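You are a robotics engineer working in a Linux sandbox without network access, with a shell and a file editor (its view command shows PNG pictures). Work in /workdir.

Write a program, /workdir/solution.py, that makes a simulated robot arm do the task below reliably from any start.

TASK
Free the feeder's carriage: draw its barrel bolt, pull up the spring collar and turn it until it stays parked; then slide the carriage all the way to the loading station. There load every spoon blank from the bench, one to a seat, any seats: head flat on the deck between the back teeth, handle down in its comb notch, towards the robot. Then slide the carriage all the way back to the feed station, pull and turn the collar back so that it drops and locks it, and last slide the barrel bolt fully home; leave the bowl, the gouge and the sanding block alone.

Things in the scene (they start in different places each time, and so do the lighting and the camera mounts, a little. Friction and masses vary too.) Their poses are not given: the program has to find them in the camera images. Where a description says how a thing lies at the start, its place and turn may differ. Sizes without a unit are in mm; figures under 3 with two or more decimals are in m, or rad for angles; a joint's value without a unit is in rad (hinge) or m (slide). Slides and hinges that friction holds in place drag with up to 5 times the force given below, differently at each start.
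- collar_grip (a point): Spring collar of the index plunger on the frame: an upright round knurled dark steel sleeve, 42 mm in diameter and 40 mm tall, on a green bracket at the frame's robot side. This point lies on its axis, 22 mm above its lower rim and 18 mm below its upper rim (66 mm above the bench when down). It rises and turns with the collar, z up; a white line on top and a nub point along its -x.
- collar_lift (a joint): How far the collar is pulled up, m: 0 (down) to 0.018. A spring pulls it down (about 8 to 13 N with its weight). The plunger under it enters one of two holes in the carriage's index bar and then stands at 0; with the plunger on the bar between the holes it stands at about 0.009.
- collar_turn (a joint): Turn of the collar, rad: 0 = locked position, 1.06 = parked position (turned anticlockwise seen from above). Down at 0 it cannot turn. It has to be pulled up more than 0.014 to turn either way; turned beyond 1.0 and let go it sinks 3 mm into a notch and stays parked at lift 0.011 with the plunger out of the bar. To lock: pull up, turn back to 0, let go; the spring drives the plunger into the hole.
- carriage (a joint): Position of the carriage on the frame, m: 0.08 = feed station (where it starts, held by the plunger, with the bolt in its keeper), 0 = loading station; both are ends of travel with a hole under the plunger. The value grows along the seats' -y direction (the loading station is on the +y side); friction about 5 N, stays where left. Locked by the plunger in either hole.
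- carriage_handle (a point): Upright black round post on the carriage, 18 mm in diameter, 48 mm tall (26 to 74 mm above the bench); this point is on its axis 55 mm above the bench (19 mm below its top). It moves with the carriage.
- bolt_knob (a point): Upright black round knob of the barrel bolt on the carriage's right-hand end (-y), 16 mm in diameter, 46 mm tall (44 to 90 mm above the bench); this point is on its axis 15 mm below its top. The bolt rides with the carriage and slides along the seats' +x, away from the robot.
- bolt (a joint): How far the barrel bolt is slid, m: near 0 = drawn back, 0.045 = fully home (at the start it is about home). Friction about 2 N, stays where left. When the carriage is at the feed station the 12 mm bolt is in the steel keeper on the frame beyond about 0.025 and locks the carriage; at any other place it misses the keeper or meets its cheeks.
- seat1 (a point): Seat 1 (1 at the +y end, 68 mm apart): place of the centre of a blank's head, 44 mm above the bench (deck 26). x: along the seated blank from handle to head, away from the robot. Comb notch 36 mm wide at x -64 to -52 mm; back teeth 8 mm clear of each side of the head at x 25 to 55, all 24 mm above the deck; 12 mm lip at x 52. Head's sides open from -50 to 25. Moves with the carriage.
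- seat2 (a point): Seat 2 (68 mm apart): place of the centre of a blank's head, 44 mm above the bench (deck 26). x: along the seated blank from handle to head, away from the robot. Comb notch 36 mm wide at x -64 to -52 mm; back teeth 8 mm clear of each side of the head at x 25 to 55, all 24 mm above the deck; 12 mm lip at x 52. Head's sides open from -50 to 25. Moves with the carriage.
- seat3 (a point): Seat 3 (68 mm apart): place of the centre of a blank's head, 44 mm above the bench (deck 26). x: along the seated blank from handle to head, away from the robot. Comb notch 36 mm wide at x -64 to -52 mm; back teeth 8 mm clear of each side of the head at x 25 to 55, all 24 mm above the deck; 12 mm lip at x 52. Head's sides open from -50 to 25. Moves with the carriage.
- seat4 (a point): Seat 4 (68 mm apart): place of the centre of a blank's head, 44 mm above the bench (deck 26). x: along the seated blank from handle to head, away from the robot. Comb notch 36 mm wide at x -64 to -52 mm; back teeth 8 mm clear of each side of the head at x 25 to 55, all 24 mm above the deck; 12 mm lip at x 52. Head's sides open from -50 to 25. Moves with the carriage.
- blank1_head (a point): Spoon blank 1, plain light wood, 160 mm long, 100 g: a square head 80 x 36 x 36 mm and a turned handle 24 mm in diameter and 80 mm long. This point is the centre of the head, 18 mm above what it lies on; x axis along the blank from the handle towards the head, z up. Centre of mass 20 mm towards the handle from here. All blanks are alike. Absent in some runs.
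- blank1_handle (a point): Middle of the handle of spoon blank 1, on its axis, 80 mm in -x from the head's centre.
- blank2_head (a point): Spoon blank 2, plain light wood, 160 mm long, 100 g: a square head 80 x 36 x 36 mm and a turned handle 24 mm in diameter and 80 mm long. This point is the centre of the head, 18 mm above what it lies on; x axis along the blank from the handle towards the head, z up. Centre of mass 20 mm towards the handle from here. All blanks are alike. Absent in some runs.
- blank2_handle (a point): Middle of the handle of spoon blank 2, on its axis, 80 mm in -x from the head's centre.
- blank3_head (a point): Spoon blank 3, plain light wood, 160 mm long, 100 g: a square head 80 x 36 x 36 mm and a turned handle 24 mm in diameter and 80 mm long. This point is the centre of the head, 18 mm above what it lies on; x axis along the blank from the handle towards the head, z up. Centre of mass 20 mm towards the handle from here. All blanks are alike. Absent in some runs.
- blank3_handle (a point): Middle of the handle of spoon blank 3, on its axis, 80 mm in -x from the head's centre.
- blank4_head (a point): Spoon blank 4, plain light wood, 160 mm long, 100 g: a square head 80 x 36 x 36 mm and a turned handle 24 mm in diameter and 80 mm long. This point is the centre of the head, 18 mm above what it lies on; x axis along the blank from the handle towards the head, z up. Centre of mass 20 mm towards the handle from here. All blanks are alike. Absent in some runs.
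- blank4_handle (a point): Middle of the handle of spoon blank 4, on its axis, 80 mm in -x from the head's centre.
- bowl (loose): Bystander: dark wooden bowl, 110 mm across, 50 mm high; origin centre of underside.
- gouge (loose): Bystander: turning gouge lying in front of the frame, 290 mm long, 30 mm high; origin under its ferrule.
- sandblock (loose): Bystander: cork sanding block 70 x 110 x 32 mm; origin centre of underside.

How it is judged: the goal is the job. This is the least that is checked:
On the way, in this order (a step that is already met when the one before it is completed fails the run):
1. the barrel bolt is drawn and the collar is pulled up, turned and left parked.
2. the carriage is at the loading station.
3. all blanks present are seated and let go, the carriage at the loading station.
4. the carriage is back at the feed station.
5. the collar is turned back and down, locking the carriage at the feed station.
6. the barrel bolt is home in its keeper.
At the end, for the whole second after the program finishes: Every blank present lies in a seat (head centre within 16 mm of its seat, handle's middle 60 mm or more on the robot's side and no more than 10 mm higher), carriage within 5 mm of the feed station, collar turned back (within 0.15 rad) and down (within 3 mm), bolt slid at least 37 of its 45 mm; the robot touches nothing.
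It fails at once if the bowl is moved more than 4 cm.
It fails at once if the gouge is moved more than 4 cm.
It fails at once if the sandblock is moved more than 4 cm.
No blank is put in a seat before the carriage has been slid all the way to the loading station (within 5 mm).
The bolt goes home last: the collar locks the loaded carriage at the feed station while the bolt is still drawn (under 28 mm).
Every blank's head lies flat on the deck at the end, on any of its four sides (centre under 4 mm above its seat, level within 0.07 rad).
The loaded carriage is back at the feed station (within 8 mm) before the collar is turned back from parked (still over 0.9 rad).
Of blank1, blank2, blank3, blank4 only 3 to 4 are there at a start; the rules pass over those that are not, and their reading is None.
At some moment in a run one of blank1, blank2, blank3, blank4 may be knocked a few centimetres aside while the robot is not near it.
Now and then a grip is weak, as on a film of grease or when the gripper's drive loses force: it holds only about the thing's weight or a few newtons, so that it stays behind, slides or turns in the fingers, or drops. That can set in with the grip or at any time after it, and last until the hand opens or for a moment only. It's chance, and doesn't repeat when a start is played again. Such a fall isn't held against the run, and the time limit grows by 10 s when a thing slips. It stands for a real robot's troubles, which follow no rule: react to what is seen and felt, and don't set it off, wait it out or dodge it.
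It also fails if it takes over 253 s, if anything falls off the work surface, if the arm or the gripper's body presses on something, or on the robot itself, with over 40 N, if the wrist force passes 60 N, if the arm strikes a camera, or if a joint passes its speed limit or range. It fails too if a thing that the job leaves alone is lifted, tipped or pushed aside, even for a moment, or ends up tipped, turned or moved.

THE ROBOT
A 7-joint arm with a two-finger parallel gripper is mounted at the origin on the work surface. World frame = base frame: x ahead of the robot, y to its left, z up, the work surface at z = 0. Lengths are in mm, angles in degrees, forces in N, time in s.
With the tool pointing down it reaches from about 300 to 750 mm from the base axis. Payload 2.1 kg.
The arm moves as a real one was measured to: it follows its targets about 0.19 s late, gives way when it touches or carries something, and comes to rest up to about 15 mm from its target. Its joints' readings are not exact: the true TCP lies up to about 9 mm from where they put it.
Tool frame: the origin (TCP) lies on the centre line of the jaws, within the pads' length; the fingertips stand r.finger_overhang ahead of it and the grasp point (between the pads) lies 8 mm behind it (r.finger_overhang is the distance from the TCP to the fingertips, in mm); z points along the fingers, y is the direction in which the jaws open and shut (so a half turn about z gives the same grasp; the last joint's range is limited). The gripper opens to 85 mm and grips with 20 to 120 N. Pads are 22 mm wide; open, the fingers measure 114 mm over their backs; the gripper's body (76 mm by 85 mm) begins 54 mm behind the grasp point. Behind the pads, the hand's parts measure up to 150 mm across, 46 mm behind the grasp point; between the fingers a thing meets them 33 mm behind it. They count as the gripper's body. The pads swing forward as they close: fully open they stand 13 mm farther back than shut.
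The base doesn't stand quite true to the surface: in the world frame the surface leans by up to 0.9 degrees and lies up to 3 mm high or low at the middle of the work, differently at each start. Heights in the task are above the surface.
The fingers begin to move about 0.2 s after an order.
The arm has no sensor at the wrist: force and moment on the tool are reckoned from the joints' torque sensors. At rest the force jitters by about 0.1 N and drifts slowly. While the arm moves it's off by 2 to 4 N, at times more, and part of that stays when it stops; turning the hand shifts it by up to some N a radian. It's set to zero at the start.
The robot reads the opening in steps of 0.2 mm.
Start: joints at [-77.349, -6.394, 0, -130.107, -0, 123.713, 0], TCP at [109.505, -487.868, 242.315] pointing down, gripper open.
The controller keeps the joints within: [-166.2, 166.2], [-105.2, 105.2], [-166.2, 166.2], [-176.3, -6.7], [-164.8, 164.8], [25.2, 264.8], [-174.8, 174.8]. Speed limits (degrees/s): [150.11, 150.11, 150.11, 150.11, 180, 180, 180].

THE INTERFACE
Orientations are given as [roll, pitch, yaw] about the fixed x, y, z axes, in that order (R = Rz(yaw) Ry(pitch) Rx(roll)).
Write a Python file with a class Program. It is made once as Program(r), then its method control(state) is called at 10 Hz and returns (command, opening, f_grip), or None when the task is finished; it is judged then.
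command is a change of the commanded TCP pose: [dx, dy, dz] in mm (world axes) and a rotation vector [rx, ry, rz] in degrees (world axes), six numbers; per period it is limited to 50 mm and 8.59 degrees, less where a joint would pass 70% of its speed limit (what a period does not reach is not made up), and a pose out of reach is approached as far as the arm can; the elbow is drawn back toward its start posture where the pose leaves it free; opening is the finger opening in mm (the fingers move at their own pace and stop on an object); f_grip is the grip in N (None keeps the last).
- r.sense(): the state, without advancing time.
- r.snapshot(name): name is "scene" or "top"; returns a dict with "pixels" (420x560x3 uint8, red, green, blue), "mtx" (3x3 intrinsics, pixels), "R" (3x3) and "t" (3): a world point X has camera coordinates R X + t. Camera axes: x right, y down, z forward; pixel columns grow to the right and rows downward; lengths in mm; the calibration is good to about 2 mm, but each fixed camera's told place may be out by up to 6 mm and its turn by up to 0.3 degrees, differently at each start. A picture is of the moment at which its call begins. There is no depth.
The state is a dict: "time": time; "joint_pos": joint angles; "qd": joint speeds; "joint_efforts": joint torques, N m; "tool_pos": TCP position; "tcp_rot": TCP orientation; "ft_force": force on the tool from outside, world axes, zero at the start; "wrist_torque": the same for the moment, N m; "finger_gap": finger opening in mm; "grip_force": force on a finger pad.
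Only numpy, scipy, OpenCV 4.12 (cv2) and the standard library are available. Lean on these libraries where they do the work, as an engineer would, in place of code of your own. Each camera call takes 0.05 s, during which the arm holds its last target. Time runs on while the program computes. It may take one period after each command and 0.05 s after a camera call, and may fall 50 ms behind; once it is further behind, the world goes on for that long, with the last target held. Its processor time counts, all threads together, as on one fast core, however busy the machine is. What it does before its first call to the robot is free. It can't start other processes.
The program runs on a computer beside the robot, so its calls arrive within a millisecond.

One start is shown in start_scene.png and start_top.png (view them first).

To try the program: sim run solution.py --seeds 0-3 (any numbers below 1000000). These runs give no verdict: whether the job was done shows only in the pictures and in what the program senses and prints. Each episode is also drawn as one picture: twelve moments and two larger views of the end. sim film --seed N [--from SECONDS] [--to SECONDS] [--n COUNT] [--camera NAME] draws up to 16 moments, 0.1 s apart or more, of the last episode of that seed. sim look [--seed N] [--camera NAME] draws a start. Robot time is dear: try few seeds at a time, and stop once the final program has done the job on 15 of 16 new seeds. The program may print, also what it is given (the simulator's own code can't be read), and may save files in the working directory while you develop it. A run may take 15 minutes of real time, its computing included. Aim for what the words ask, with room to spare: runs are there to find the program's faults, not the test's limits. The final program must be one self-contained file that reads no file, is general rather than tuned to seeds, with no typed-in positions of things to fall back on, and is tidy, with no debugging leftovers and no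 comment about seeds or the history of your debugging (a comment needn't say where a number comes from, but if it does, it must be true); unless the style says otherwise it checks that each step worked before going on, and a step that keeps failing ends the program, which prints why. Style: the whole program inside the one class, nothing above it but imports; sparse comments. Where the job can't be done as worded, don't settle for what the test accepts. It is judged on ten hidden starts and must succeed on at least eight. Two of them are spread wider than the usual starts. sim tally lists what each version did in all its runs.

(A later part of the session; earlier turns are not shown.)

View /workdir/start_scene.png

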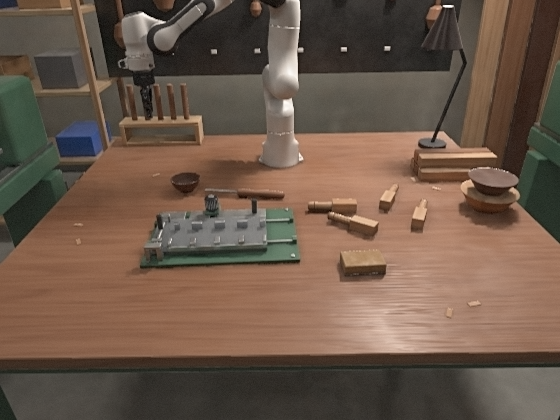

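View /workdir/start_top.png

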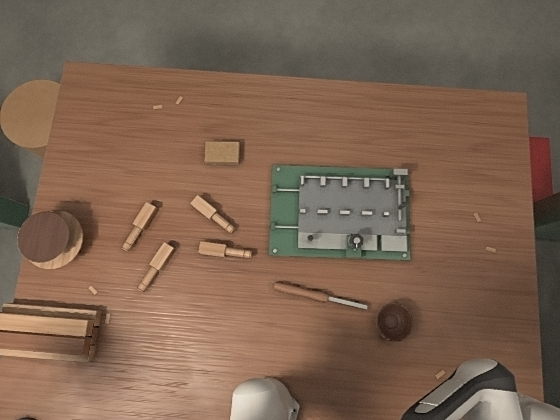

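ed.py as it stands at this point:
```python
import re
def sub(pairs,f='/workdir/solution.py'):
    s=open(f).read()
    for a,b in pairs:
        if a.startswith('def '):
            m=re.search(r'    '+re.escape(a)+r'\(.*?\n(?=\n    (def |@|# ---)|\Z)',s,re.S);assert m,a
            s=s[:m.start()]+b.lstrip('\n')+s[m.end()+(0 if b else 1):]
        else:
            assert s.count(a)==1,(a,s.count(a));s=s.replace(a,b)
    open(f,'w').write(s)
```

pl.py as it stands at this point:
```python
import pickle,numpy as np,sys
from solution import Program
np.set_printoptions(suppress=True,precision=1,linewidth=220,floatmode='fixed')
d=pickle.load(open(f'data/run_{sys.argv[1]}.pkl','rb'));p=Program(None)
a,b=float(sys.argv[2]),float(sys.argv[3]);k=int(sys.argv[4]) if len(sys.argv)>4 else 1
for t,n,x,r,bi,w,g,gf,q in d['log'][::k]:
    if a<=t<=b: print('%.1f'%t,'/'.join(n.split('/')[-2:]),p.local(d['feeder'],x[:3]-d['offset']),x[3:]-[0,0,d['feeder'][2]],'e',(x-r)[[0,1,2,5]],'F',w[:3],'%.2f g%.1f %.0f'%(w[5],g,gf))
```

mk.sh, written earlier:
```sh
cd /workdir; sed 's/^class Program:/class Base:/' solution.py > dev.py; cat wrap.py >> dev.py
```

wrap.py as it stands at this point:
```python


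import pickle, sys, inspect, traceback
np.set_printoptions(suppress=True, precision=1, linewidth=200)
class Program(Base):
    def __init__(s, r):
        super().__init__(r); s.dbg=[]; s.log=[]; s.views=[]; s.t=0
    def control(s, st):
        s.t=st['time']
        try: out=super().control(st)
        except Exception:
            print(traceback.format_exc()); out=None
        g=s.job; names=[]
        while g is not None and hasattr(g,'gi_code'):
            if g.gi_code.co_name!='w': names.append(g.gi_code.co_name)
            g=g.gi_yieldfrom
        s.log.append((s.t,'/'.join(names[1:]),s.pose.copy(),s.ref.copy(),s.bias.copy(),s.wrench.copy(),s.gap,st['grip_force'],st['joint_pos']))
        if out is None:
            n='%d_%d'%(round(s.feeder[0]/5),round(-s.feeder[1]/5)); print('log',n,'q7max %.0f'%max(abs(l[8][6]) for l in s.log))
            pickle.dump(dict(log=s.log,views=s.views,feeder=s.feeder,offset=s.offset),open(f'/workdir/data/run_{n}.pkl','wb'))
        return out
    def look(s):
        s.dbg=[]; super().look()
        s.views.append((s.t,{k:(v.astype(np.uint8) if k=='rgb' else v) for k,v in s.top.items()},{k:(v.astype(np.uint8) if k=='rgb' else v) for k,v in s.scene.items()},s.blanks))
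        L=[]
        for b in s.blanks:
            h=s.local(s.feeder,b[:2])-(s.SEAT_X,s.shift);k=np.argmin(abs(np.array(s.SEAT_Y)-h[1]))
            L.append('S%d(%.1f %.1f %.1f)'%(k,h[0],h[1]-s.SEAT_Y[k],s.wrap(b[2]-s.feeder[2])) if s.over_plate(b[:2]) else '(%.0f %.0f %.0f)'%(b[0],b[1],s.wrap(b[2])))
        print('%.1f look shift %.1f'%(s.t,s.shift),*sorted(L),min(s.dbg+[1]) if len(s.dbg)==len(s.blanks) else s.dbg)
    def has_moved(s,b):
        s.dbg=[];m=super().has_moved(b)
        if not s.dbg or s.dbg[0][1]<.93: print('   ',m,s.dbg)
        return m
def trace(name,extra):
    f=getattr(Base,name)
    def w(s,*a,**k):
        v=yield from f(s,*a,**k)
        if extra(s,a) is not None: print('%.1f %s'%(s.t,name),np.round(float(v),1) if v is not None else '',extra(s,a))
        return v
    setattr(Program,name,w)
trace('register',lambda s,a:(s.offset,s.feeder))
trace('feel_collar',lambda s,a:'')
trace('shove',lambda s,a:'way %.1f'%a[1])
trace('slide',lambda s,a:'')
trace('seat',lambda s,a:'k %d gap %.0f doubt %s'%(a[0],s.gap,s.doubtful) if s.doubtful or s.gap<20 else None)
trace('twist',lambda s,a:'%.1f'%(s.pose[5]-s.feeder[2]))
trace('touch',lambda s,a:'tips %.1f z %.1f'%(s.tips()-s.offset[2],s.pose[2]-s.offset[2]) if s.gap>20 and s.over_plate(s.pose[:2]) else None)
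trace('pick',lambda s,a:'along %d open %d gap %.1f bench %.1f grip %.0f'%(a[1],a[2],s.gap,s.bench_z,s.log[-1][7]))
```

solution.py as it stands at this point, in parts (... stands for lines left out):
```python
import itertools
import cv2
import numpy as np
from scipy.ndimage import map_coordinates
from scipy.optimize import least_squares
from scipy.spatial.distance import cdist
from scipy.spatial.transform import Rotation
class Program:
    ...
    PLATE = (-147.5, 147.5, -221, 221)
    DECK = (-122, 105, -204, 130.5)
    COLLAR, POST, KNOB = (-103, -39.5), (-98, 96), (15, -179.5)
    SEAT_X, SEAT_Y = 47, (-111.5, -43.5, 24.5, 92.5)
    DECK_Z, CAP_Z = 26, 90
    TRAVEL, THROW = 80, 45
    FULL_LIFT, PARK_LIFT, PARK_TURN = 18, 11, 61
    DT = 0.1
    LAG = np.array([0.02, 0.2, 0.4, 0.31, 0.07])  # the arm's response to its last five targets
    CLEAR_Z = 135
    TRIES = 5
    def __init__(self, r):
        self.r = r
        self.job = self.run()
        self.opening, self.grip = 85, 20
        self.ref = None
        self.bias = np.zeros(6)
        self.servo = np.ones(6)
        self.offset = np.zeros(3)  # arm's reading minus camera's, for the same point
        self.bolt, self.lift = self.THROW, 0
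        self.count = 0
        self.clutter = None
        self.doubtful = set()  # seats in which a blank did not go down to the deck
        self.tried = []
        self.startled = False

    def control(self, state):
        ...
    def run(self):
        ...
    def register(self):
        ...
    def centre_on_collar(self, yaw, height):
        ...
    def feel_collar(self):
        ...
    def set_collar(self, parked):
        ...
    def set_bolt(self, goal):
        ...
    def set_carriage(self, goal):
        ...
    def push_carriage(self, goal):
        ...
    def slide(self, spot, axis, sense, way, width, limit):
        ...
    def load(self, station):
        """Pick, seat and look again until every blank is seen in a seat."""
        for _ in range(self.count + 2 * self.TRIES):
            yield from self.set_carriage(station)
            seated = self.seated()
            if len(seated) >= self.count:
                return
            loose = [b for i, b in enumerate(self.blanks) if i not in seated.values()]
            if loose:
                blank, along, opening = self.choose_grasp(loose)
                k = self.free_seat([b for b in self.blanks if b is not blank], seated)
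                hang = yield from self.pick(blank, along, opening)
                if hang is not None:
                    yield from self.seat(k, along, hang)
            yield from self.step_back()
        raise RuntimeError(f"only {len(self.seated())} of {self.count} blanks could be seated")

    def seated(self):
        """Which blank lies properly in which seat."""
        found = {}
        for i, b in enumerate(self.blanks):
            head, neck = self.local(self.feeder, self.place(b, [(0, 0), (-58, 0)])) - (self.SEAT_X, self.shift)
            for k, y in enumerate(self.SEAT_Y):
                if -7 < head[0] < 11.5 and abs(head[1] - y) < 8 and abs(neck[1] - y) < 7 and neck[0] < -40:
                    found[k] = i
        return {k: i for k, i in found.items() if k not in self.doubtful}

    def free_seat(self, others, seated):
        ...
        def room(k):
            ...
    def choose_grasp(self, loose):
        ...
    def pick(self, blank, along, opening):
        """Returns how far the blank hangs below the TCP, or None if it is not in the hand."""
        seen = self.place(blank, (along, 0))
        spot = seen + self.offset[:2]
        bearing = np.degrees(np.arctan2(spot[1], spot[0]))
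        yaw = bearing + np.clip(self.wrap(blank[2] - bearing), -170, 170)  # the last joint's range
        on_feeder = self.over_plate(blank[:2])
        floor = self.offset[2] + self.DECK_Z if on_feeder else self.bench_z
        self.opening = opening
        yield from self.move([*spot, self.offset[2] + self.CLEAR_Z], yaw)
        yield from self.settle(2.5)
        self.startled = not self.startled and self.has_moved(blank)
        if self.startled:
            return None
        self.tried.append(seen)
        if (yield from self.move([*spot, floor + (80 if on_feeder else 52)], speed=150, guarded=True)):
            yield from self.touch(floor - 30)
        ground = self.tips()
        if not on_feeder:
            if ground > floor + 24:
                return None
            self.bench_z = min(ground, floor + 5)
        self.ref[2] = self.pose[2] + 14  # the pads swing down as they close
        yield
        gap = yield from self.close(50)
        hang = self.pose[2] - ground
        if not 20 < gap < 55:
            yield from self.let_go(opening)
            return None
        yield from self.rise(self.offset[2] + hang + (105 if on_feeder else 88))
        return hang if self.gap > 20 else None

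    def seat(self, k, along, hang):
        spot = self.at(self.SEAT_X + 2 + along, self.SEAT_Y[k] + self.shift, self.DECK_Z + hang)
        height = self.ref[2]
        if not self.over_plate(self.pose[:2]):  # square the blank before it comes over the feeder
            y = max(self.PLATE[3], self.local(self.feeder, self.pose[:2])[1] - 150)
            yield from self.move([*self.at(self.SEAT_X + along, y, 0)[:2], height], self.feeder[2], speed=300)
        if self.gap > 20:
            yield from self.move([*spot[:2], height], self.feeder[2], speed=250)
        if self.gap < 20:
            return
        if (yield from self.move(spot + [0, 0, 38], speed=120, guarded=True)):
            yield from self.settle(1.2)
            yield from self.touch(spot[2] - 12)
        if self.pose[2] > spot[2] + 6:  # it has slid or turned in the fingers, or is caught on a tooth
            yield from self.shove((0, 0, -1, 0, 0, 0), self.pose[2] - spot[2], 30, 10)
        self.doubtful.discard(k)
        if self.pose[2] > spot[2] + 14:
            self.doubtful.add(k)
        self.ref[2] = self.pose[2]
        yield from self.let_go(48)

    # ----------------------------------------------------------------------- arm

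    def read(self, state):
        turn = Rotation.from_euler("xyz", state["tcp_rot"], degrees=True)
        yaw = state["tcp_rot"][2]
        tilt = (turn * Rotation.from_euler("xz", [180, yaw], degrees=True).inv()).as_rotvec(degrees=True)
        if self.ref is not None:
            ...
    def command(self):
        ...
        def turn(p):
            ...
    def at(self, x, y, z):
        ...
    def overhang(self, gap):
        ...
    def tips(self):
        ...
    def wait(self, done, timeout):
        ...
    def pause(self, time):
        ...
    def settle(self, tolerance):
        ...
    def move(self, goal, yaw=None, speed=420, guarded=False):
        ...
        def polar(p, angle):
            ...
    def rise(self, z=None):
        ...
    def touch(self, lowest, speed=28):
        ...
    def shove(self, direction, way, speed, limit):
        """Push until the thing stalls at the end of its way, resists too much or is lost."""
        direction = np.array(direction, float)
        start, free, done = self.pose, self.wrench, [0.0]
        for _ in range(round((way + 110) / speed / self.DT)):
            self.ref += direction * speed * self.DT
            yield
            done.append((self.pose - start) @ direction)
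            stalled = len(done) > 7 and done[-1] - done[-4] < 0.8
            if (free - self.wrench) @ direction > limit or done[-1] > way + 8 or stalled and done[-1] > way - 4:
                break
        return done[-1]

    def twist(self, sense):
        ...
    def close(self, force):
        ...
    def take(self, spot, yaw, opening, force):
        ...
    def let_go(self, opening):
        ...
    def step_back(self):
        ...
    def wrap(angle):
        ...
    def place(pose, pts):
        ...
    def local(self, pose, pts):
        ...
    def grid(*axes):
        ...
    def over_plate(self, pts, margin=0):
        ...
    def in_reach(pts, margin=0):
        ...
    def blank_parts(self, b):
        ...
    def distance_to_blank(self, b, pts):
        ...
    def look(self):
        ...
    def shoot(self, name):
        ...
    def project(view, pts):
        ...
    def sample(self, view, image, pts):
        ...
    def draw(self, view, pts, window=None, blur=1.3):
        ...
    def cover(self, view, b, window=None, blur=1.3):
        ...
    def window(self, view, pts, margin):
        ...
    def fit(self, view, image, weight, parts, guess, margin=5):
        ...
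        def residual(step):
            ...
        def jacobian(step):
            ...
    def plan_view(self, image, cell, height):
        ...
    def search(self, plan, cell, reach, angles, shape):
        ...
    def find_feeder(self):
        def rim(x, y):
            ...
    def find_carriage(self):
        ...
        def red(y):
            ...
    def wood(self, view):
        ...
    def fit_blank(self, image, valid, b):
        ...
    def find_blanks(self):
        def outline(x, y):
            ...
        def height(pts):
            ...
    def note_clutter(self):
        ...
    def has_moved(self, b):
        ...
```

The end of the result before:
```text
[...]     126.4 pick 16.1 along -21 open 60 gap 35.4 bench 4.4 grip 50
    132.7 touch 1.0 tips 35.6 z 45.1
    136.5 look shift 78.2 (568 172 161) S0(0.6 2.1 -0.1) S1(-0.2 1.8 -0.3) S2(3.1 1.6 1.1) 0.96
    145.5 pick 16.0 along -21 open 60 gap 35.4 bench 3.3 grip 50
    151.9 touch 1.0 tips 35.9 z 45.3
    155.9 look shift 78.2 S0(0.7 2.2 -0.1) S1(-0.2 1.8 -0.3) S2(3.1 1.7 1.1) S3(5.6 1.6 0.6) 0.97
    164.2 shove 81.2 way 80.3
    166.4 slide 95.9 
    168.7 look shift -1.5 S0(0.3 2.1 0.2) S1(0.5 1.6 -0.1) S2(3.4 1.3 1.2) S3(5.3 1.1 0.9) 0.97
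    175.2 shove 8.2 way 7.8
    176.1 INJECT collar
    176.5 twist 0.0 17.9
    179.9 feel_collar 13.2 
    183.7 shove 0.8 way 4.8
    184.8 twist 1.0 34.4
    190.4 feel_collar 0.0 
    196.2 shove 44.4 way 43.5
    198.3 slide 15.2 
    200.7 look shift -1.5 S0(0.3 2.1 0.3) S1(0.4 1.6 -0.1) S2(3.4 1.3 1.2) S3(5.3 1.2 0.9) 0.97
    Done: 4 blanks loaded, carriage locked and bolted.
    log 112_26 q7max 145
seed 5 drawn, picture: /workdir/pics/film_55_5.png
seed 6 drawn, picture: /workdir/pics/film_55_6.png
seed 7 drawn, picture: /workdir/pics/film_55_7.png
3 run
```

```bash
cd /workdir; python3 - <<'E'
from ed import sub
sub([("        self.doubtful = set()  # seats in which a blank did not go down to the deck\n","        self.bedded = set()  # seats in which a blank was felt to go down to the deck\n        self.vacated = None\n"),
("        return {k: i for k, i in found.items() if k not in self.doubtful}\n","        self.bedded &= set(found)\n        return {k: found[k] for k in self.bedded}\n"),
("""        self.doubtful.discard(k)
        if self.pose[2] > spot[2] + 14:
            self.doubtful.add(k)
""","""        if self.pose[2] < spot[2] + 14 and self.holds_head():
            self.bedded.add(k)
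"""),
("""                if hang is not None:
                    yield from self.seat(k, along, hang)
""","""                if hang is not None:
                    yield from self.seat(k, along, hang) if self.holds_head() else self.put_back(hang)
"""),
("""        if not 20 < gap < 55:
""","""        if not (self.holds_head() or on_feeder and self.vacated and gap > 20):
"""),
("""        yield from self.rise(self.offset[2] + hang + (105""","""        if not on_feeder:
            self.vacated = spot, yaw
        yield from self.rise(self.offset[2] + hang + (105"""),
("    # ----------------------------------------------------------------------- arm","""    def put_back(self, hang):
        \"\"\"Lay a badly held blank on the bench, where it will fall flat.\"\"\"
        spot, yaw = self.vacated
        yield from self.move([*spot, self.ref[2]], yaw, speed=250)
        yield from self.touch(self.bench_z + hang - 12, 40)
        yield from self.let_go(min(self.gap + 20, 85))

    def holds_head(self):
        return abs(self.gap - 36) < 3

    # ----------------------------------------------------------------------- arm"""),
("stalled and done[-1] > way - 4:","stalled and done[-1] > max(way - 4, 0.6 * way):"),
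("(way + 110)","(way + 160)"),
])
sub([("'k %d gap %.0f doubt %s'%(a[0],s.gap,s.doubtful) if s.doubtful or s.gap<20 else None)","'NOT BEDDED k %d gap %.0f'%(a[0],s.gap) if a[0] not in s.bedded else None)\ntrace('put_back',lambda s,a:'')"),
("trace('shove',lambda s,a:'way %.1f'%a[1])","trace('shove',lambda s,a:'way %.1f F %.0f'%(a[1],np.linalg.norm(s.wrench[:3])))")],'/workdir/wrap.py')
E
python3 pl.py 98_48 53.3 56; python3 pl.py 98_48 133.8 136; sh mk.sh; sim run dev.py --seeds 100-107 > o.txt; grep -v -e touch -e 'slide' -e drawn o.txt
```

```text
53.3 pick/touch [100.5 556.1  24.7] [0.0 0.0 3.7] e [-1.3 -0.5 11.9 -0.0] F [-3.2 -0.7  1.3] -0.37 g60.0 0
53.4 pick/touch [100.3 556.0  21.9] [0.0 0.0 3.7] e [-1.4 -0.5 11.9 -0.0] F [-3.6 -0.7  1.3] -0.44 g60.0 0
53.5 pick/touch [100.2 555.8  19.1] [0.0 0.0 3.7] e [-1.6 -0.7 11.9 -0.0] F [-3.4 -0.7  2.2] -0.40 g60.0 0
53.6 pick/touch [100.0 555.7  16.3] [0.0 0.0 3.7] e [-1.7 -0.8 11.9 -0.0] F [-3.9 -0.9  2.7] -0.47 g60.0 0
53.7 pick/touch [ 99.9 555.5  13.5] [0.0 0.0 3.7] e [-1.9 -1.0 11.9 -0.0] F [-4.3 -0.9  1.4] -0.53 g60.0 0
53.8 pick/touch [ 99.6 555.4  10.7] [0.0 0.0 3.7] e [-2.2 -1.1 11.9 -0.0] F [-3.9 -0.9  0.9] -0.47 g60.0 0
53.9 pick/touch [ 99.5 555.3   7.9] [0.0 0.1 3.7] e [-2.3 -1.2 11.9 -0.0] F [-3.2 -0.6  0.9] -0.38 g60.0 0
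54.0 pick/touch [ 99.7 555.4   5.3] [0.0 0.1 3.7] e [-2.1 -1.1 12.1 -0.0] F [-3.9 -0.6  2.7] -0.47 g60.0 2
54.1 load/pick [100.7 556.1   5.2] [ 0.1 -0.1  3.7] e [ -1.1  -0.4 -14.0  -0.0] F [-7.6 -1.3 12.1] -0.67 g60.0 6
54.2 pick/close [101.0 556.3   5.3] [ 0.0 -0.1  3.6] e [ -0.8  -0.2 -13.9  -0.0] F [-7.9 -1.6  6.4] -0.70 g60.0 3
54.3 pick/close [102.9 557.4   7.1] [ 0.2 -0.3  3.7] e [  1.2   0.8 -12.1  -0.0] F [-4.5 -0.5 -1.0] -0.55 g60.0 0
54.4 pick/close [107.0 559.6  11.4] [ 0.5 -0.8  3.7] e [ 5.2  3.0 -7.8 -0.0] F [-3.6 -1.2  0.4] -0.40 g60.0 0
54.5 pick/close [109.4 560.7  14.4] [ 0.6 -1.1  3.7] e [ 7.6  4.1 -4.7 -0.0] F [-4.3 -0.9 -0.6] -0.52 g46.8 0
54.6 pick/close [110.3 561.0  16.1] [ 0.7 -1.2  3.7] e [ 8.6  4.3 -3.1 -0.0] F [-3.0 -0.3 -0.6] -0.44 g35.4 50
54.7 pick/close [110.4 561.3  16.8] [ 0.7 -1.3  3.7] e [ 8.7  4.7 -2.4  0.0] F [-3.5 -1.4 -1.7] -0.35 g35.4 50
54.8 rise/move [110.4 561.3  16.7] [ 0.7 -1.3  3.7] e [ 8.7  4.7 -4.0  0.0] F [-3.5 -1.9 -1.7] -0.29 g35.4 51
54.9 rise/move [110.3 561.3  16.7] [ 0.7 -1.3  3.7] e [ 8.6  4.7 -8.8  0.0] F [-3.6 -1.9 -1.3] -0.32 g35.6 34
55.0 rise/move [109.2 560.7  16.2] [ 0.6 -1.0  3.7] e [  7.4   4.0 -18.8   0.0] F [-3.4 -1.4 -1.4] -0.33 g35.6 31
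55.1 rise/move [107.5 559.7  16.4] [ 0.3 -0.6  3.7] e [  5.8   3.1 -31.4   0.0] F [-3.5 -0.4 -1.5] -0.46 g35.6 31
55.2 rise/move [106.5 559.0  19.8] [ 0.2 -0.4  3.7] e [  4.7   2.4 -42.2   0.0] F [-2.8 -1.6 -3.6] -0.21 g35.6 31
55.3 rise/move [106.5 558.9  28.7] [ 0.1 -0.3  3.7] e [  4.7   2.3 -47.7   0.0] F [-3.6 -0.7 -2.8] -0.42 g35.6 31
55.4 rise/move [106.9 558.9  42.6] [ 0.0 -0.2  3.7] e [  5.1   2.3 -46.4   0.0] F [-3.7 -0.3 -2.5] -0.48 g35.6 31
55.5 rise/move [107.2 559.0  59.7] [ 0.0 -0.2  3.7] e [  5.4   2.4 -38.8  -0.0] F [-3.1 -2.2 -1.8] -0.22 g35.6 31
55.6 rise/move [107.1 559.0  77.1] [ 0.0 -0.3  3.7] e [  5.4   2.4 -26.3  -0.0] F [-3.5 -0.7 -1.9] -0.44 g35.6 31
55.7 rise/move [106.6 558.8  91.9] [ 0.0 -0.3  3.7] e [  4.9   2.2 -13.1  -0.0] F [-4.2 -0.3 -1.0] -0.54 g35.6 31
55.8 seat/move [105.8 558.5 101.9] [ 0.0 -0.3  3.7] e [ 5.1  5.0 -3.0  0.0] F [-4.4 -1.1 -1.0] -0.52 g35.6 31
55.9 seat/move [104.5 557.9 106.1] [ 0.0 -0.3  3.7] e [ 7.2 13.6  1.2  0.3] F [-4.9 -0.5 -0.4] -0.64 g35.6 31
133.9 set_collar/twist [-102.6  -39.8   91.8] [ 0.1 -0.1 46.2] e [  0.2  -0.2 -44.2  13.2] F [  5.1  -9.0 -34.0] -0.67 g40.0 75
134.0 set_collar/twist [-102.6  -39.8   91.8] [ 0.1 -0.1 42.3] e [  0.3  -0.3 -44.2  13.3] F [  4.3  -8.8 -34.2] -0.80 g40.0 75
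134.1 set_collar/twist [-102.6  -39.9   91.8] [ 0.1 -0.1 38.3] e [  0.3  -0.3 -44.2  13.3] F [  4.7  -8.1 -35.5] -0.70 g40.0 75
134.2 set_collar/twist [-102.5  -39.9   91.8] [ 0.1 -0.1 34.3] e [  0.3  -0.4 -44.2  13.3] F [  5.3  -8.6 -34.6] -0.55 g40.0 75
134.3 set_collar/twist [-102.5  -40.0   91.8] [ 0.1 -0.1 30.3] e [  0.4  -0.4 -44.2  13.3] F [  4.4  -8.2 -35.3] -0.66 g40.0 75
134.4 set_collar/twist [-102.5  -40.0   91.8] [ 0.1 -0.1 26.3] e [  0.4  -0.5 -44.2  13.3] F [  5.0  -8.0 -35.2] -0.55 g40.0 75
134.5 set_collar/twist [-101.1  -41.0   98.4] [ 0.0 -0.3 22.2] e [  1.7  -1.4 -37.6  13.2] F [-5.2 -1.9 -2.5] -0.77 g46.0 0
134.6 let_go/wait [-99.0 -42.3 115.0] [-0.3 -0.8 18.1] e [  3.9  -2.8 -21.0   9.1] F [-2.8 -1.3 -0.7] -0.44 g46.0 0
134.7 let_go/wait [-97.6 -43.3 129.3] [-0.7 -1.5 14.1] e [ 5.3 -3.8 -6.7  5.1] F [-4.9 -1.3  0.0] -0.68 g46.0 0
134.8 let_go/wait [-97.0 -43.7 136.9] [-0.9 -1.8 11.8] e [ 5.8 -4.2  0.9  2.8] F [-3.8 -1.3  1.2] -0.49 g46.0 0
134.9 let_go/wait [-97.1 -43.7 138.3] [-1.0 -1.9 10.9] e [ 5.8 -4.2  2.3  1.9] F [-3.2 -0.6  0.0] -0.52 g59.2 0
135.0 rise/move [-98.0 -43.2 137.4] [-0.9 -1.8 10.5] e [ 4.8 -3.6  1.4  1.5] F [-4.3 -1.2 -0.1] -0.58 g64.0 0
135.1 rise/move [-98.9 -42.7 136.6] [-0.8 -1.7 10.3] e [ 3.9 -3.1  0.7  1.3] F [-3.8 -0.8 -0.0] -0.54 g64.0 0
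135.2 rise/move [-100.6  -41.3  135.8] [-0.6 -1.3  9.8] e [ 2.2 -1.8 -0.2  0.8] F [-2.9 -1.8 -0.4] -0.31 g64.0 0
135.3 rise/move [-102.6  -39.5  134.9] [-0.2 -0.8  9.3] e [ 0.3  0.1 -1.1  0.3] F [-4.1 -2.3 -0.1] -0.40 g64.0 0
135.4 rise/move [-103.5  -38.4  134.4] [-0.0 -0.6  9.1] e [-0.6  1.2 -1.6  0.1] F [-3.9 -2.3  0.8] -0.40 g64.0 0
135.5 feel_collar/move [-103.8  -38.0  134.3] [ 0.0 -0.5  9.0] e [-0.8  1.6 -1.5  0.0] F [-3.9 -1.8  0.9] -0.44 g64.0 0
135.6 feel_collar/move [-104.0  -37.7  134.2] [ 0.1 -0.5  9.0] e [-1.1  1.8 -1.2 -0.0] F [-3.9 -1.8  0.9] -0.43 g64.0 0
135.7 feel_collar/move [-104.1  -37.6  134.5] [ 0.1 -0.4  8.9] e [-1.2  1.9 -0.3 -0.1] F [-3.7 -1.5  1.1] -0.42 g64.0 0
135.8 feel_collar/move [-103.9  -37.7  135.1] [ 0.2 -0.3  8.9] e [-0.9  1.8  0.6 -0.1] F [-3.7 -1.6  1.0] -0.43 g50.9 0
135.9 feel_collar/move [-103.6  -38.0  135.6] [ 0.2 -0.3  8.9] e [-0.6  1.6  1.4 -0.1] F [-3.8 -2.4  1.0] -0.37 g35.8 0
136.0 feel_collar/wait [-103.4  -38.1  135.9] [ 0.2 -0.3  8.9] e [-0.4  1.4  1.7 -0.1] F [-3.9 -2.3  0.6] -0.39 g20.7 0
seed 100: ran (141.77 s, 3.77 s of it while the program computed)
  peaks (forces smoothed over 0.04 s; joint_speed as a share of its limit): {'wrist_N': 36.06, 'joint_speed': 0.49}
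  printed:
    0.0 look shift -0.2 (405 186 139) (450 356 29) (516 318 36) 0.96
    9.9 feel_collar -0.9 
    15.2 register  (array([ 3. ,  2.4, -0.9]), array([ 571.8, -208.1,   -3.1]))
    20.4 shove 46.0 way 45.3 F 15
    28.4 shove 18.7 way 18.0 F 25
    30.4 twist 1.0 63.2
    35.2 feel_collar 10.3 
    42.2 shove 81.1 way 79.8 F 15
    46.7 look shift 78.8 (405 186 139) (483 367 31) (516 319 36) 0.96
    55.4 pick 14.9 along -21 open 60 gap 35.4 bench 0.0 grip 51
    65.2 look shift 78.8 (483 367 31) (516 319 36) S1(5.1 3.7 -0.1) 0.96
    74.2 pick 16.7 along -29 open 47 gap 35.4 bench -0.7 grip 51
    84.3 look shift 78.8 (517 319 36) S1(5.0 3.8 -0.0) S2(2.0 2.5 0.6) 0.97
    93.2 pick 15.7 along -21 open 60 gap 35.4 bench -1.1 grip 50
    102.9 look shift 78.8 S1(5.0 3.8 -0.0) S2(2.2 2.5 0.5) S3(-0.3 2.0 0.6) 0.98
    110.7 shove 80.6 way 80.1 F 18
    115.0 look shift -0.2 S1(5.1 2.7 0.4) S2(2.5 2.1 1.4) S3(-0.1 1.6 1.5) 0.97
    121.7 shove 8.3 way 7.7 F 27
    123.7 twist 1.0 -2.1
    129.5 feel_collar 0.1 
    135.3 shove 44.8 way 43.5 F 20
    139.8 look shift -0.2 S1(5.4 2.7 0.5) S2(2.5 2.0 1.4) S3(-0.1 1.6 1.5) 0.97
    Done: 3 blanks loaded, carriage locked and bolted.
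    log 114_42 q7max 124
seed 101: ran (162.59 s, 4.19 s of it while the program computed)
  peaks (forces smoothed over 0.04 s; joint_speed as a share of its limit): {'wrist_N': 32.9, 'joint_speed': 0.52}
  printed:
    0.0 look shift 0.0 (360 413 89) (375 218 166) (501 333 -117) (648 236 -41) 0.97
    10.1 feel_collar -3.4 
    15.4 register  (array([-0.3, -4.4, -3.4]), array([571.5, -72.9,   0.7]))
    20.6 shove 45.9 way 45.0 F 17
    28.6 shove 18.8 way 18.0 F 28
    30.6 twist 1.0 63.5
    35.2 feel_collar 10.2 
    42.5 shove 81.3 way 80.1 F 26
    47.3 look shift 79.2 (360 413 89) (375 218 166) (461 318 -107) (648 235 -41) 0.96
    56.4 pick 14.9 along -21 open 60 gap 35.4 bench -7.0 grip 50
    66.7 look shift 79.2 (375 218 166) (461 318 -107) (648 236 -41) S0(5.0 2.8 0.8) 0.96
    75.7 pick 17.3 along -21 open 60 gap 35.4 bench -2.9 grip 51
    84.9 look shift 79.2 (375 218 166) (461 318 -107) S0(4.9 2.9 0.8) S1(2.5 1.9 -0.2) 0.97
    94.1 pick 15.7 along -21 open 60 gap 35.4 bench -5.0 grip 50
    104.3 look shift 79.2 (375 218 166) S0(4.9 2.9 0.8) S1(2.4 2.1 -0.1) S2(-0.0 2.1 0.4) 0.97
    113.4 pick 14.4 along -21 open 60 gap 35.4 bench -5.9 grip 50
    123.9 look shift 79.2 S0(4.8 2.9 0.8) S1(2.4 2.1 -0.1) S2(-0.1 2.2 0.4) S3(2.7 1.6 0.3) 0.97
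    132.2 shove 81.4 way 80.1 F 24
    136.8 look shift 0.0 S0(4.4 1.9 1.2) S1(2.7 0.8 -0.2) S2(-0.2 1.5 0.6) S3(2.7 0.9 0.4) 0.97
    142.9 shove 8.3 way 7.8 F 30
    144.9 twist 1.0 -2.5
    150.2 feel_collar -0.1 
    156.1 shove 44.5 way 43.8 F 17
    160.6 look shift 0.0 S0(4.4 1.9 1.2) S1(2.7 0.9 -0.1) S2(-0.1 1.5 0.6) S3(2.6 0.9 0.3) 0.97
    Done: 4 blanks loaded, carriage locked and bolted.
    log 114_15 q7max 146
seed 102: ran (163.49 s, 4.19 s of it while the program computed)
  peaks (forces smoothed over 0.04 s; joint_speed as a share of its limit): {'wrist_N': 35.81, 'joint_speed': 0.55}
  printed:
    0.0 look shift -1.5 (323 298 -125) (513 219 102) (585 396 -36) (655 121 -82) 0.95
    10.2 feel_collar -4.8 
    15.7 register  (array([ -5.8, -11.9,  -4.8]), array([ 584.3, -187. ,   -1.3]))
    21.0 shove 46.2 way 44.9 F 18
    29.2 shove 18.9 way 18.0 F 28
    31.2 twist 1.0 63.6
    36.1 feel_collar 10.3 
    43.3 shove 80.7 way 79.6 F 22
    47.9 look shift 78.5 (323 299 -125) (514 219 102) (585 397 -36) (688 147 -91) 0.94
    57.2 pick 16.9 along -21 open 60 gap 35.4 bench 0.2 grip 50
    67.6 look shift 78.5 (323 298 -125) (514 219 102) (688 148 -91) S0(4.7 0.8 -0.5) 0.95
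    75.9 pick 15.2 along -21 open 60 gap 35.4 bench -0.5 grip 50
    86.4 look shift 78.5 (323 298 -125) (688 147 -91) S0(4.8 0.9 -0.6) S1(1.6 0.8 0.4) 0.94
    95.3 pick 13.0 along -21 open 60 gap 35.4 bench 0.4 grip 50
    105.9 look shift 78.5 (688 147 -91) S0(4.3 1.1 -0.5) S1(1.5 1.0 0.3) S2(-1.1 1.3 1.9) 0.95
    114.8 pick 16.9 along -21 open 60 gap 35.4 bench -0.5 grip 50
    124.0 look shift 78.5 S0(4.7 1.0 -0.6) S1(1.7 1.0 0.3) S2(-1.1 1.4 1.9) S3(2.0 0.0 -1.0) 0.97
    132.1 shove 81.2 way 80.1 F 22
    136.5 look shift -1.8 S0(3.2 1.5 -0.0) S1(1.9 1.1 0.6) S2(-0.9 1.4 2.1) S3(1.7 -0.4 -0.7) 0.95
    143.3 shove 8.3 way 7.7 F 26
    145.3 twist 1.0 -2.8
    151.1 feel_collar 0.1 
    157.0 shove 44.9 way 44.0 F 20
    161.5 look shift -1.8 S0(3.3 1.6 0.0) S1(1.9 1.1 0.5) S2(-0.9 1.3 2.0) S3(1.6 -0.4 -0.7) 0.95
    Done: 4 blanks loaded, carriage locked and bolted.
    log 117_37 q7max 173
seed 103: ran (163.47 s, 4.17 s of it while the program computed)
  peaks (forces smoothed over 0.04 s; joint_speed as a share of its limit): {'wrist_N': 37.29, 'joint_speed': 0.54}
  printed:
    0.0 look shift -0.5 (317 347 -105) (443 197 -59) (526 305 -176) (548 408 5) 0.94
    10.3 feel_collar -4.5 
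    15.8 register  (array([ -0.8, -17.3,  -4.5]), array([ 524.8, -209. ,    2.5]))
    20.9 shove 45.6 way 44.8 F 11
    28.9 shove 18.8 way 18.0 F 29
    30.9 twist 1.0 63.0
    35.5 feel_collar 10.2 
    42.8 shove 81.4 way 80.3 F 24
    47.3 look shift 78.8 (317 347 -105) (443 197 -59) (538 266 173) (547 408 5) 0.94
    56.5 pick 16.5 along -21 open 60 gap 35.4 bench -2.6 grip 50
    67.4 look shift 78.8 (317 347 -105) (442 197 -59) (547 409 5) S0(3.6 3.3 0.2) 0.94
    75.8 pick 13.8 along -21 open 60 gap 35.8 bench -3.1 grip 14
    85.3 look shift 78.8 (317 347 -105) (547 409 5) S0(3.6 3.2 0.2) S1(-1.1 1.9 -0.2) 0.94
    94.2 pick 13.6 along -21 open 60 gap 35.4 bench -3.7 grip 50
    105.3 look shift 78.8 (547 409 5) S0(3.2 3.3 0.2) S1(-1.1 1.9 -0.2) S2(-3.3 1.2 -0.6) 0.95
    114.9 pick 16.9 along -21 open 60 gap 35.4 bench -2.6 grip 50
    124.8 look shift 78.8 S0(3.3 3.3 0.3) S1(-1.2 1.9 -0.2) S2(-3.3 1.2 -0.6) S3(-0.1 0.6 -0.5) 0.97
    132.9 shove 81.6 way 80.2 F 27
    137.2 look shift -0.5 S0(3.4 2.6 0.3) S1(-0.5 1.5 0.4) S2(-2.4 0.7 -0.3) S3(0.6 -0.1 -0.4) 0.96
    143.6 shove 8.3 way 7.8 F 30
    145.6 twist 1.0 -1.9
    151.1 feel_collar -0.1 
    156.9 shove 44.7 way 43.6 F 19
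    161.4 look shift -0.5 S0(2.9 2.7 0.4) S1(-0.3 1.5 0.4) S2(-2.2 0.7 -0.3) S3(0.8 -0.1 -0.4) 0.96
    Done: 4 blanks loaded, carriage locked and bolted.
    log 105_42 q7max 158
seed 104: ran (154.58 s, 4.38 s of it while the program computed)
  peaks (forces smoothed over 0.04 s; joint_speed as a share of its limit): {'wrist_N': 34.18, 'joint_speed': 0.52}
  printed:
    0.0 look shift -0.8 (505 251 -55) (593 96 1) (639 274 70) 0.97
    10.4 feel_collar -3.1 
    15.8 register  (array([ 6. , -9.7, -3.1]), array([ 571.1, -225.5,   -2.5]))
    21.0 shove 46.1 way 45.6 F 14
    29.2 shove 18.8 way 18.0 F 27
    31.2 twist 1.0 63.2
    35.8 feel_collar 10.4 
    43.2 shove 81.4 way 80.4 F 22
    47.7 look shift 79.2 (505 251 -55) (594 96 1) (686 257 84) 0.95
    55.9 pick 15.4 along -21 open 60 gap 35.4 bench -0.7 grip 50
    64.4 look shift 79.2 (505 251 -55) (686 258 84) S1(-2.0 2.4 1.8) 0.95
    73.0 pick 15.7 along -21 open 60 gap 35.4 bench 1.2 grip 50
    82.2 look shift 79.0 (686 257 84) S1(-2.2 3.0 1.8) S2(-0.6 1.3 0.5) [0.98, 0.97, 0.95, 0.0]
    90.5 pick 17.2 along -21 open 53 gap 33.9 bench 6.2 grip 50
    96.5 shove 0.4 way 23.7 F 17
    97.7 seat  NOT BEDDED k 3 gap 48
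    100.2 look shift 79.2 S1(-2.2 2.7 1.8) S2(-0.7 1.2 0.5) S3(2.2 0.3 0.1) 0.97
    108.8 pick 15.5 along -21 open 53 gap 35.4 bench 6.2 grip 51
    115.9 look shift 79.2 S1(-2.1 2.7 1.8) S2(-0.7 1.3 0.5) S3(-2.8 0.1 0.0) 0.97
    124.0 shove 81.5 way 80.1 F 23
    128.3 look shift -0.5 S1(-1.6 2.8 1.9) S2(-0.5 0.9 0.5) S3(-2.8 0.1 0.4) 0.97
    134.5 shove 8.5 way 7.6 F 29
    136.5 twist 1.0 -2.3
    142.3 feel_collar 0.1 
    148.1 shove 45.3 way 43.7 F 19
    152.5 look shift -0.5 S1(-1.9 2.8 1.9) S2(-0.5 0.9 0.6) S3(-2.7 0.1 0.4) 0.97
    Done: 3 blanks loaded, carriage locked and bolted.
    log 114_45 q7max 126
seed 105: ran (145.65 s, 3.85 s of it while the program computed)
  peaks (forces smoothed over 0.04 s; joint_speed as a share of its limit): {'wrist_N': 35.24, 'joint_speed': 0.53}
  printed:
    0.0 look shift -0.8 (424 435 -146) (426 309 67) (523 181 57) [0.96, 0.95, 0.91, 0.65, 0.65, 0.62, 0.47]
    10.0 feel_collar 2.1 
    15.7 register  (array([ -6.7, -15.2,   2.1]), array([ 612.4, -179.6,   -0.2]))
    21.0 shove 45.6 way 45.3 F 18
    29.2 shove 18.9 way 18.0 F 28
    31.2 twist 1.0 62.4
    36.1 feel_collar 10.3 
    43.5 shove 81.4 way 80.3 F 26
    48.1 look shift 79.5 (383 328 53) (425 434 -146) (523 181 56) 0.91
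        False [('moved', 0.92)]
    56.4 pick 14.3 along -21 open 60 gap 35.4 bench 3.2 grip 50
    67.2 look shift 79.5 (425 435 -146) (523 181 57) S1(-1.3 1.1 -0.8) 0.91
    75.6 pick 15.1 along -21 open 60 gap 35.4 bench 2.3 grip 50
    84.4 look shift 79.5 (424 435 -146) S1(-1.3 1.2 -0.8) S2(-0.4 0.6 -1.1) 0.91
        False [('moved', 0.89)]
    94.0 pick 16.0 along -21 open 60 gap 35.4 bench 2.3 grip 50
    106.1 look shift 79.5 S1(-1.3 1.2 -0.8) S2(-0.4 0.6 -1.1) S3(7.0 0.5 -0.3) 0.98
    114.3 shove 81.3 way 79.9 F 22
    118.8 look shift -0.8 S1(-0.6 1.2 -0.7) S2(-1.1 0.7 -0.8) S3(6.8 1.0 0.4) 0.97
    125.7 shove 8.3 way 7.7 F 27
    127.6 twist 1.0 1.3
    133.3 feel_collar 0.2 
    139.1 shove 45.5 way 43.6 F 22
    143.6 look shift -0.8 S1(-0.7 1.2 -0.6) S2(-1.0 0.7 -0.9) S3(6.8 1.0 0.4) 0.97
    Done: 3 blanks loaded, carriage locked and bolted.
    log 122_36 q7max 165
seed 106: ran (166.82 s, 5.03 s of it while the program computed)
  peaks (forces smoothed over 0.04 s; joint_speed as a share of its limit): {'wrist_N': 35.43, 'joint_speed': 0.48}
  printed:
    0.0 look shift -1.0 (470 244 151) (498 132 -22) (515 349 168) [0.95, 0.93, 0.92, 0.67, 0.62, 0.56]
    10.0 feel_collar -3.6 
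    15.3 register  (array([ 0.2, -3.7, -3.6]), array([ 550.8, -143.8,   -0.5]))
    20.5 shove 44.6 way 44.4 F 17
    28.5 shove 18.7 way 18.0 F 27
    30.5 twist 1.0 63.3
    35.1 feel_collar 10.2 
    42.4 shove 81.0 way 79.5 F 27
    47.1 look shift 78.8 (476 237 -39) (515 349 168) (557 174 140) 0.72
    56.1 pick 16.4 along -21 open 60 gap 35.4 bench 1.4 grip 50
    67.3 look shift 78.8 (540 189 -40) S1(5.4 -0.1 -1.1) 0.67
    76.2 pick  along -21 open 60 gap 60.0 bench 1.2 grip 0
    79.2 look shift 78.8 (538 195 -53) S1(5.4 -0.1 -1.1) 0.65
    88.2 pick  along -21 open 60 gap 60.0 bench 1.4 grip 0
    91.2 look shift 78.8 (538 207 -64) (554 144 -60) S1(5.5 -0.1 -1.1) 0.63
    99.5 pick 15.3 along 2 open 60 gap 36.8 bench 1.0 grip 47
    108.7 look shift 78.8 (504 280 130) S1(5.4 -0.0 -1.1) S2(-0.8 -0.4 4.7) 0.92
    117.5 pick 15.6 along -21 open 60 gap 35.4 bench 1.7 grip 50
    127.7 look shift 78.8 S1(5.4 0.0 -1.0) S2(-0.9 -0.4 4.7) S3(4.2 0.4 0.9) 0.98
    135.9 shove 81.3 way 80.4 F 22
    140.4 look shift -1.0 S1(5.9 -0.0 -0.5) S2(-1.0 -0.4 5.0) S3(4.3 -0.3 1.0) 0.98
    147.0 shove 8.3 way 7.8 F 26
    149.0 twist 1.0 -2.5
    154.4 feel_collar 0.1 
    160.3 shove 45.1 way 43.3 F 19
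    164.8 look shift -1.0 S1(5.7 0.1 -0.5) S2(-1.1 -0.4 5.0) S3(4.1 -0.3 1.1) 0.98
    Done: 3 blanks loaded, carriage locked and bolted.
    log 110_29 q7max 134
seed 107: ran (159.94 s, 4.24 s of it while the program computed)
  peaks (forces smoothed over 0.04 s; joint_speed as a share of its limit): {'wrist_N': 35.81, 'joint_speed': 0.51}
  printed:
    0.0 look shift -0.5 (344 282 -48) (495 142 79) (532 399 38) (569 250 15) 0.95
    9.1 feel_collar 0.7 
    14.4 register  (array([-1.1,  1.5,  0.7]), array([ 495.6, -256.5,    1.5]))
    19.6 shove 44.0 way 43.4 F 17
    27.5 shove 18.7 way 18.0 F 27
    29.5 twist 1.0 63.6
    34.5 feel_collar 10.3 
    41.6 shove 81.3 way 79.5 F 22
    46.1 look shift 79.5 (346 284 -48) (495 142 79) (532 399 38) (569 250 16) 0.95
    54.8 pick 14.9 along -21 open 60 gap 35.4 bench -1.1 grip 50
    64.3 look shift 79.5 (369 315 -59) (532 399 38) (569 251 15) S0(4.1 1.6 0.2) 0.94
    73.4 pick 16.3 along -21 open 60 gap 35.4 bench -1.8 grip 50
    82.6 look shift 79.5 (369 314 -59) (532 399 38) S0(4.1 1.6 0.2) S1(-1.2 1.8 1.5) 0.94
    92.4 pick 16.9 along -21 open 60 gap 35.4 bench -2.3 grip 50
    102.5 look shift 79.5 (369 314 -58) S0(3.8 1.7 0.2) S1(-1.2 1.7 1.4) S2(1.4 0.9 0.6) 0.94
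    111.4 pick 14.3 along -21 open 60 gap 35.6 bench -1.5 grip 49
    121.5 look shift 79.5 S0(4.2 1.5 0.2) S1(-1.2 1.8 1.6) S2(1.3 0.9 0.6) S3(1.6 1.2 2.0) 0.97
    129.4 shove 81.1 way 80.6 F 24
    133.7 look shift -0.8 S0(3.6 1.5 0.7) S1(0.3 1.6 1.8) S2(1.6 0.5 0.6) S3(0.9 1.4 2.2) 0.96
    140.1 shove 8.2 way 7.7 F 26
    142.1 twist 1.0 -2.5
    147.5 feel_collar 0.0 
    153.4 shove 45.1 way 43.5 F 19
    157.9 look shift -0.8 S0(3.5 1.6 0.8) S1(0.8 1.5 1.7) S2(1.6 0.6 0.7) S3(0.8 1.5 2.2) 0.96
    Done: 4 blanks loaded, carriage locked and bolted.
    log 99_51 q7max 136
8 run
```

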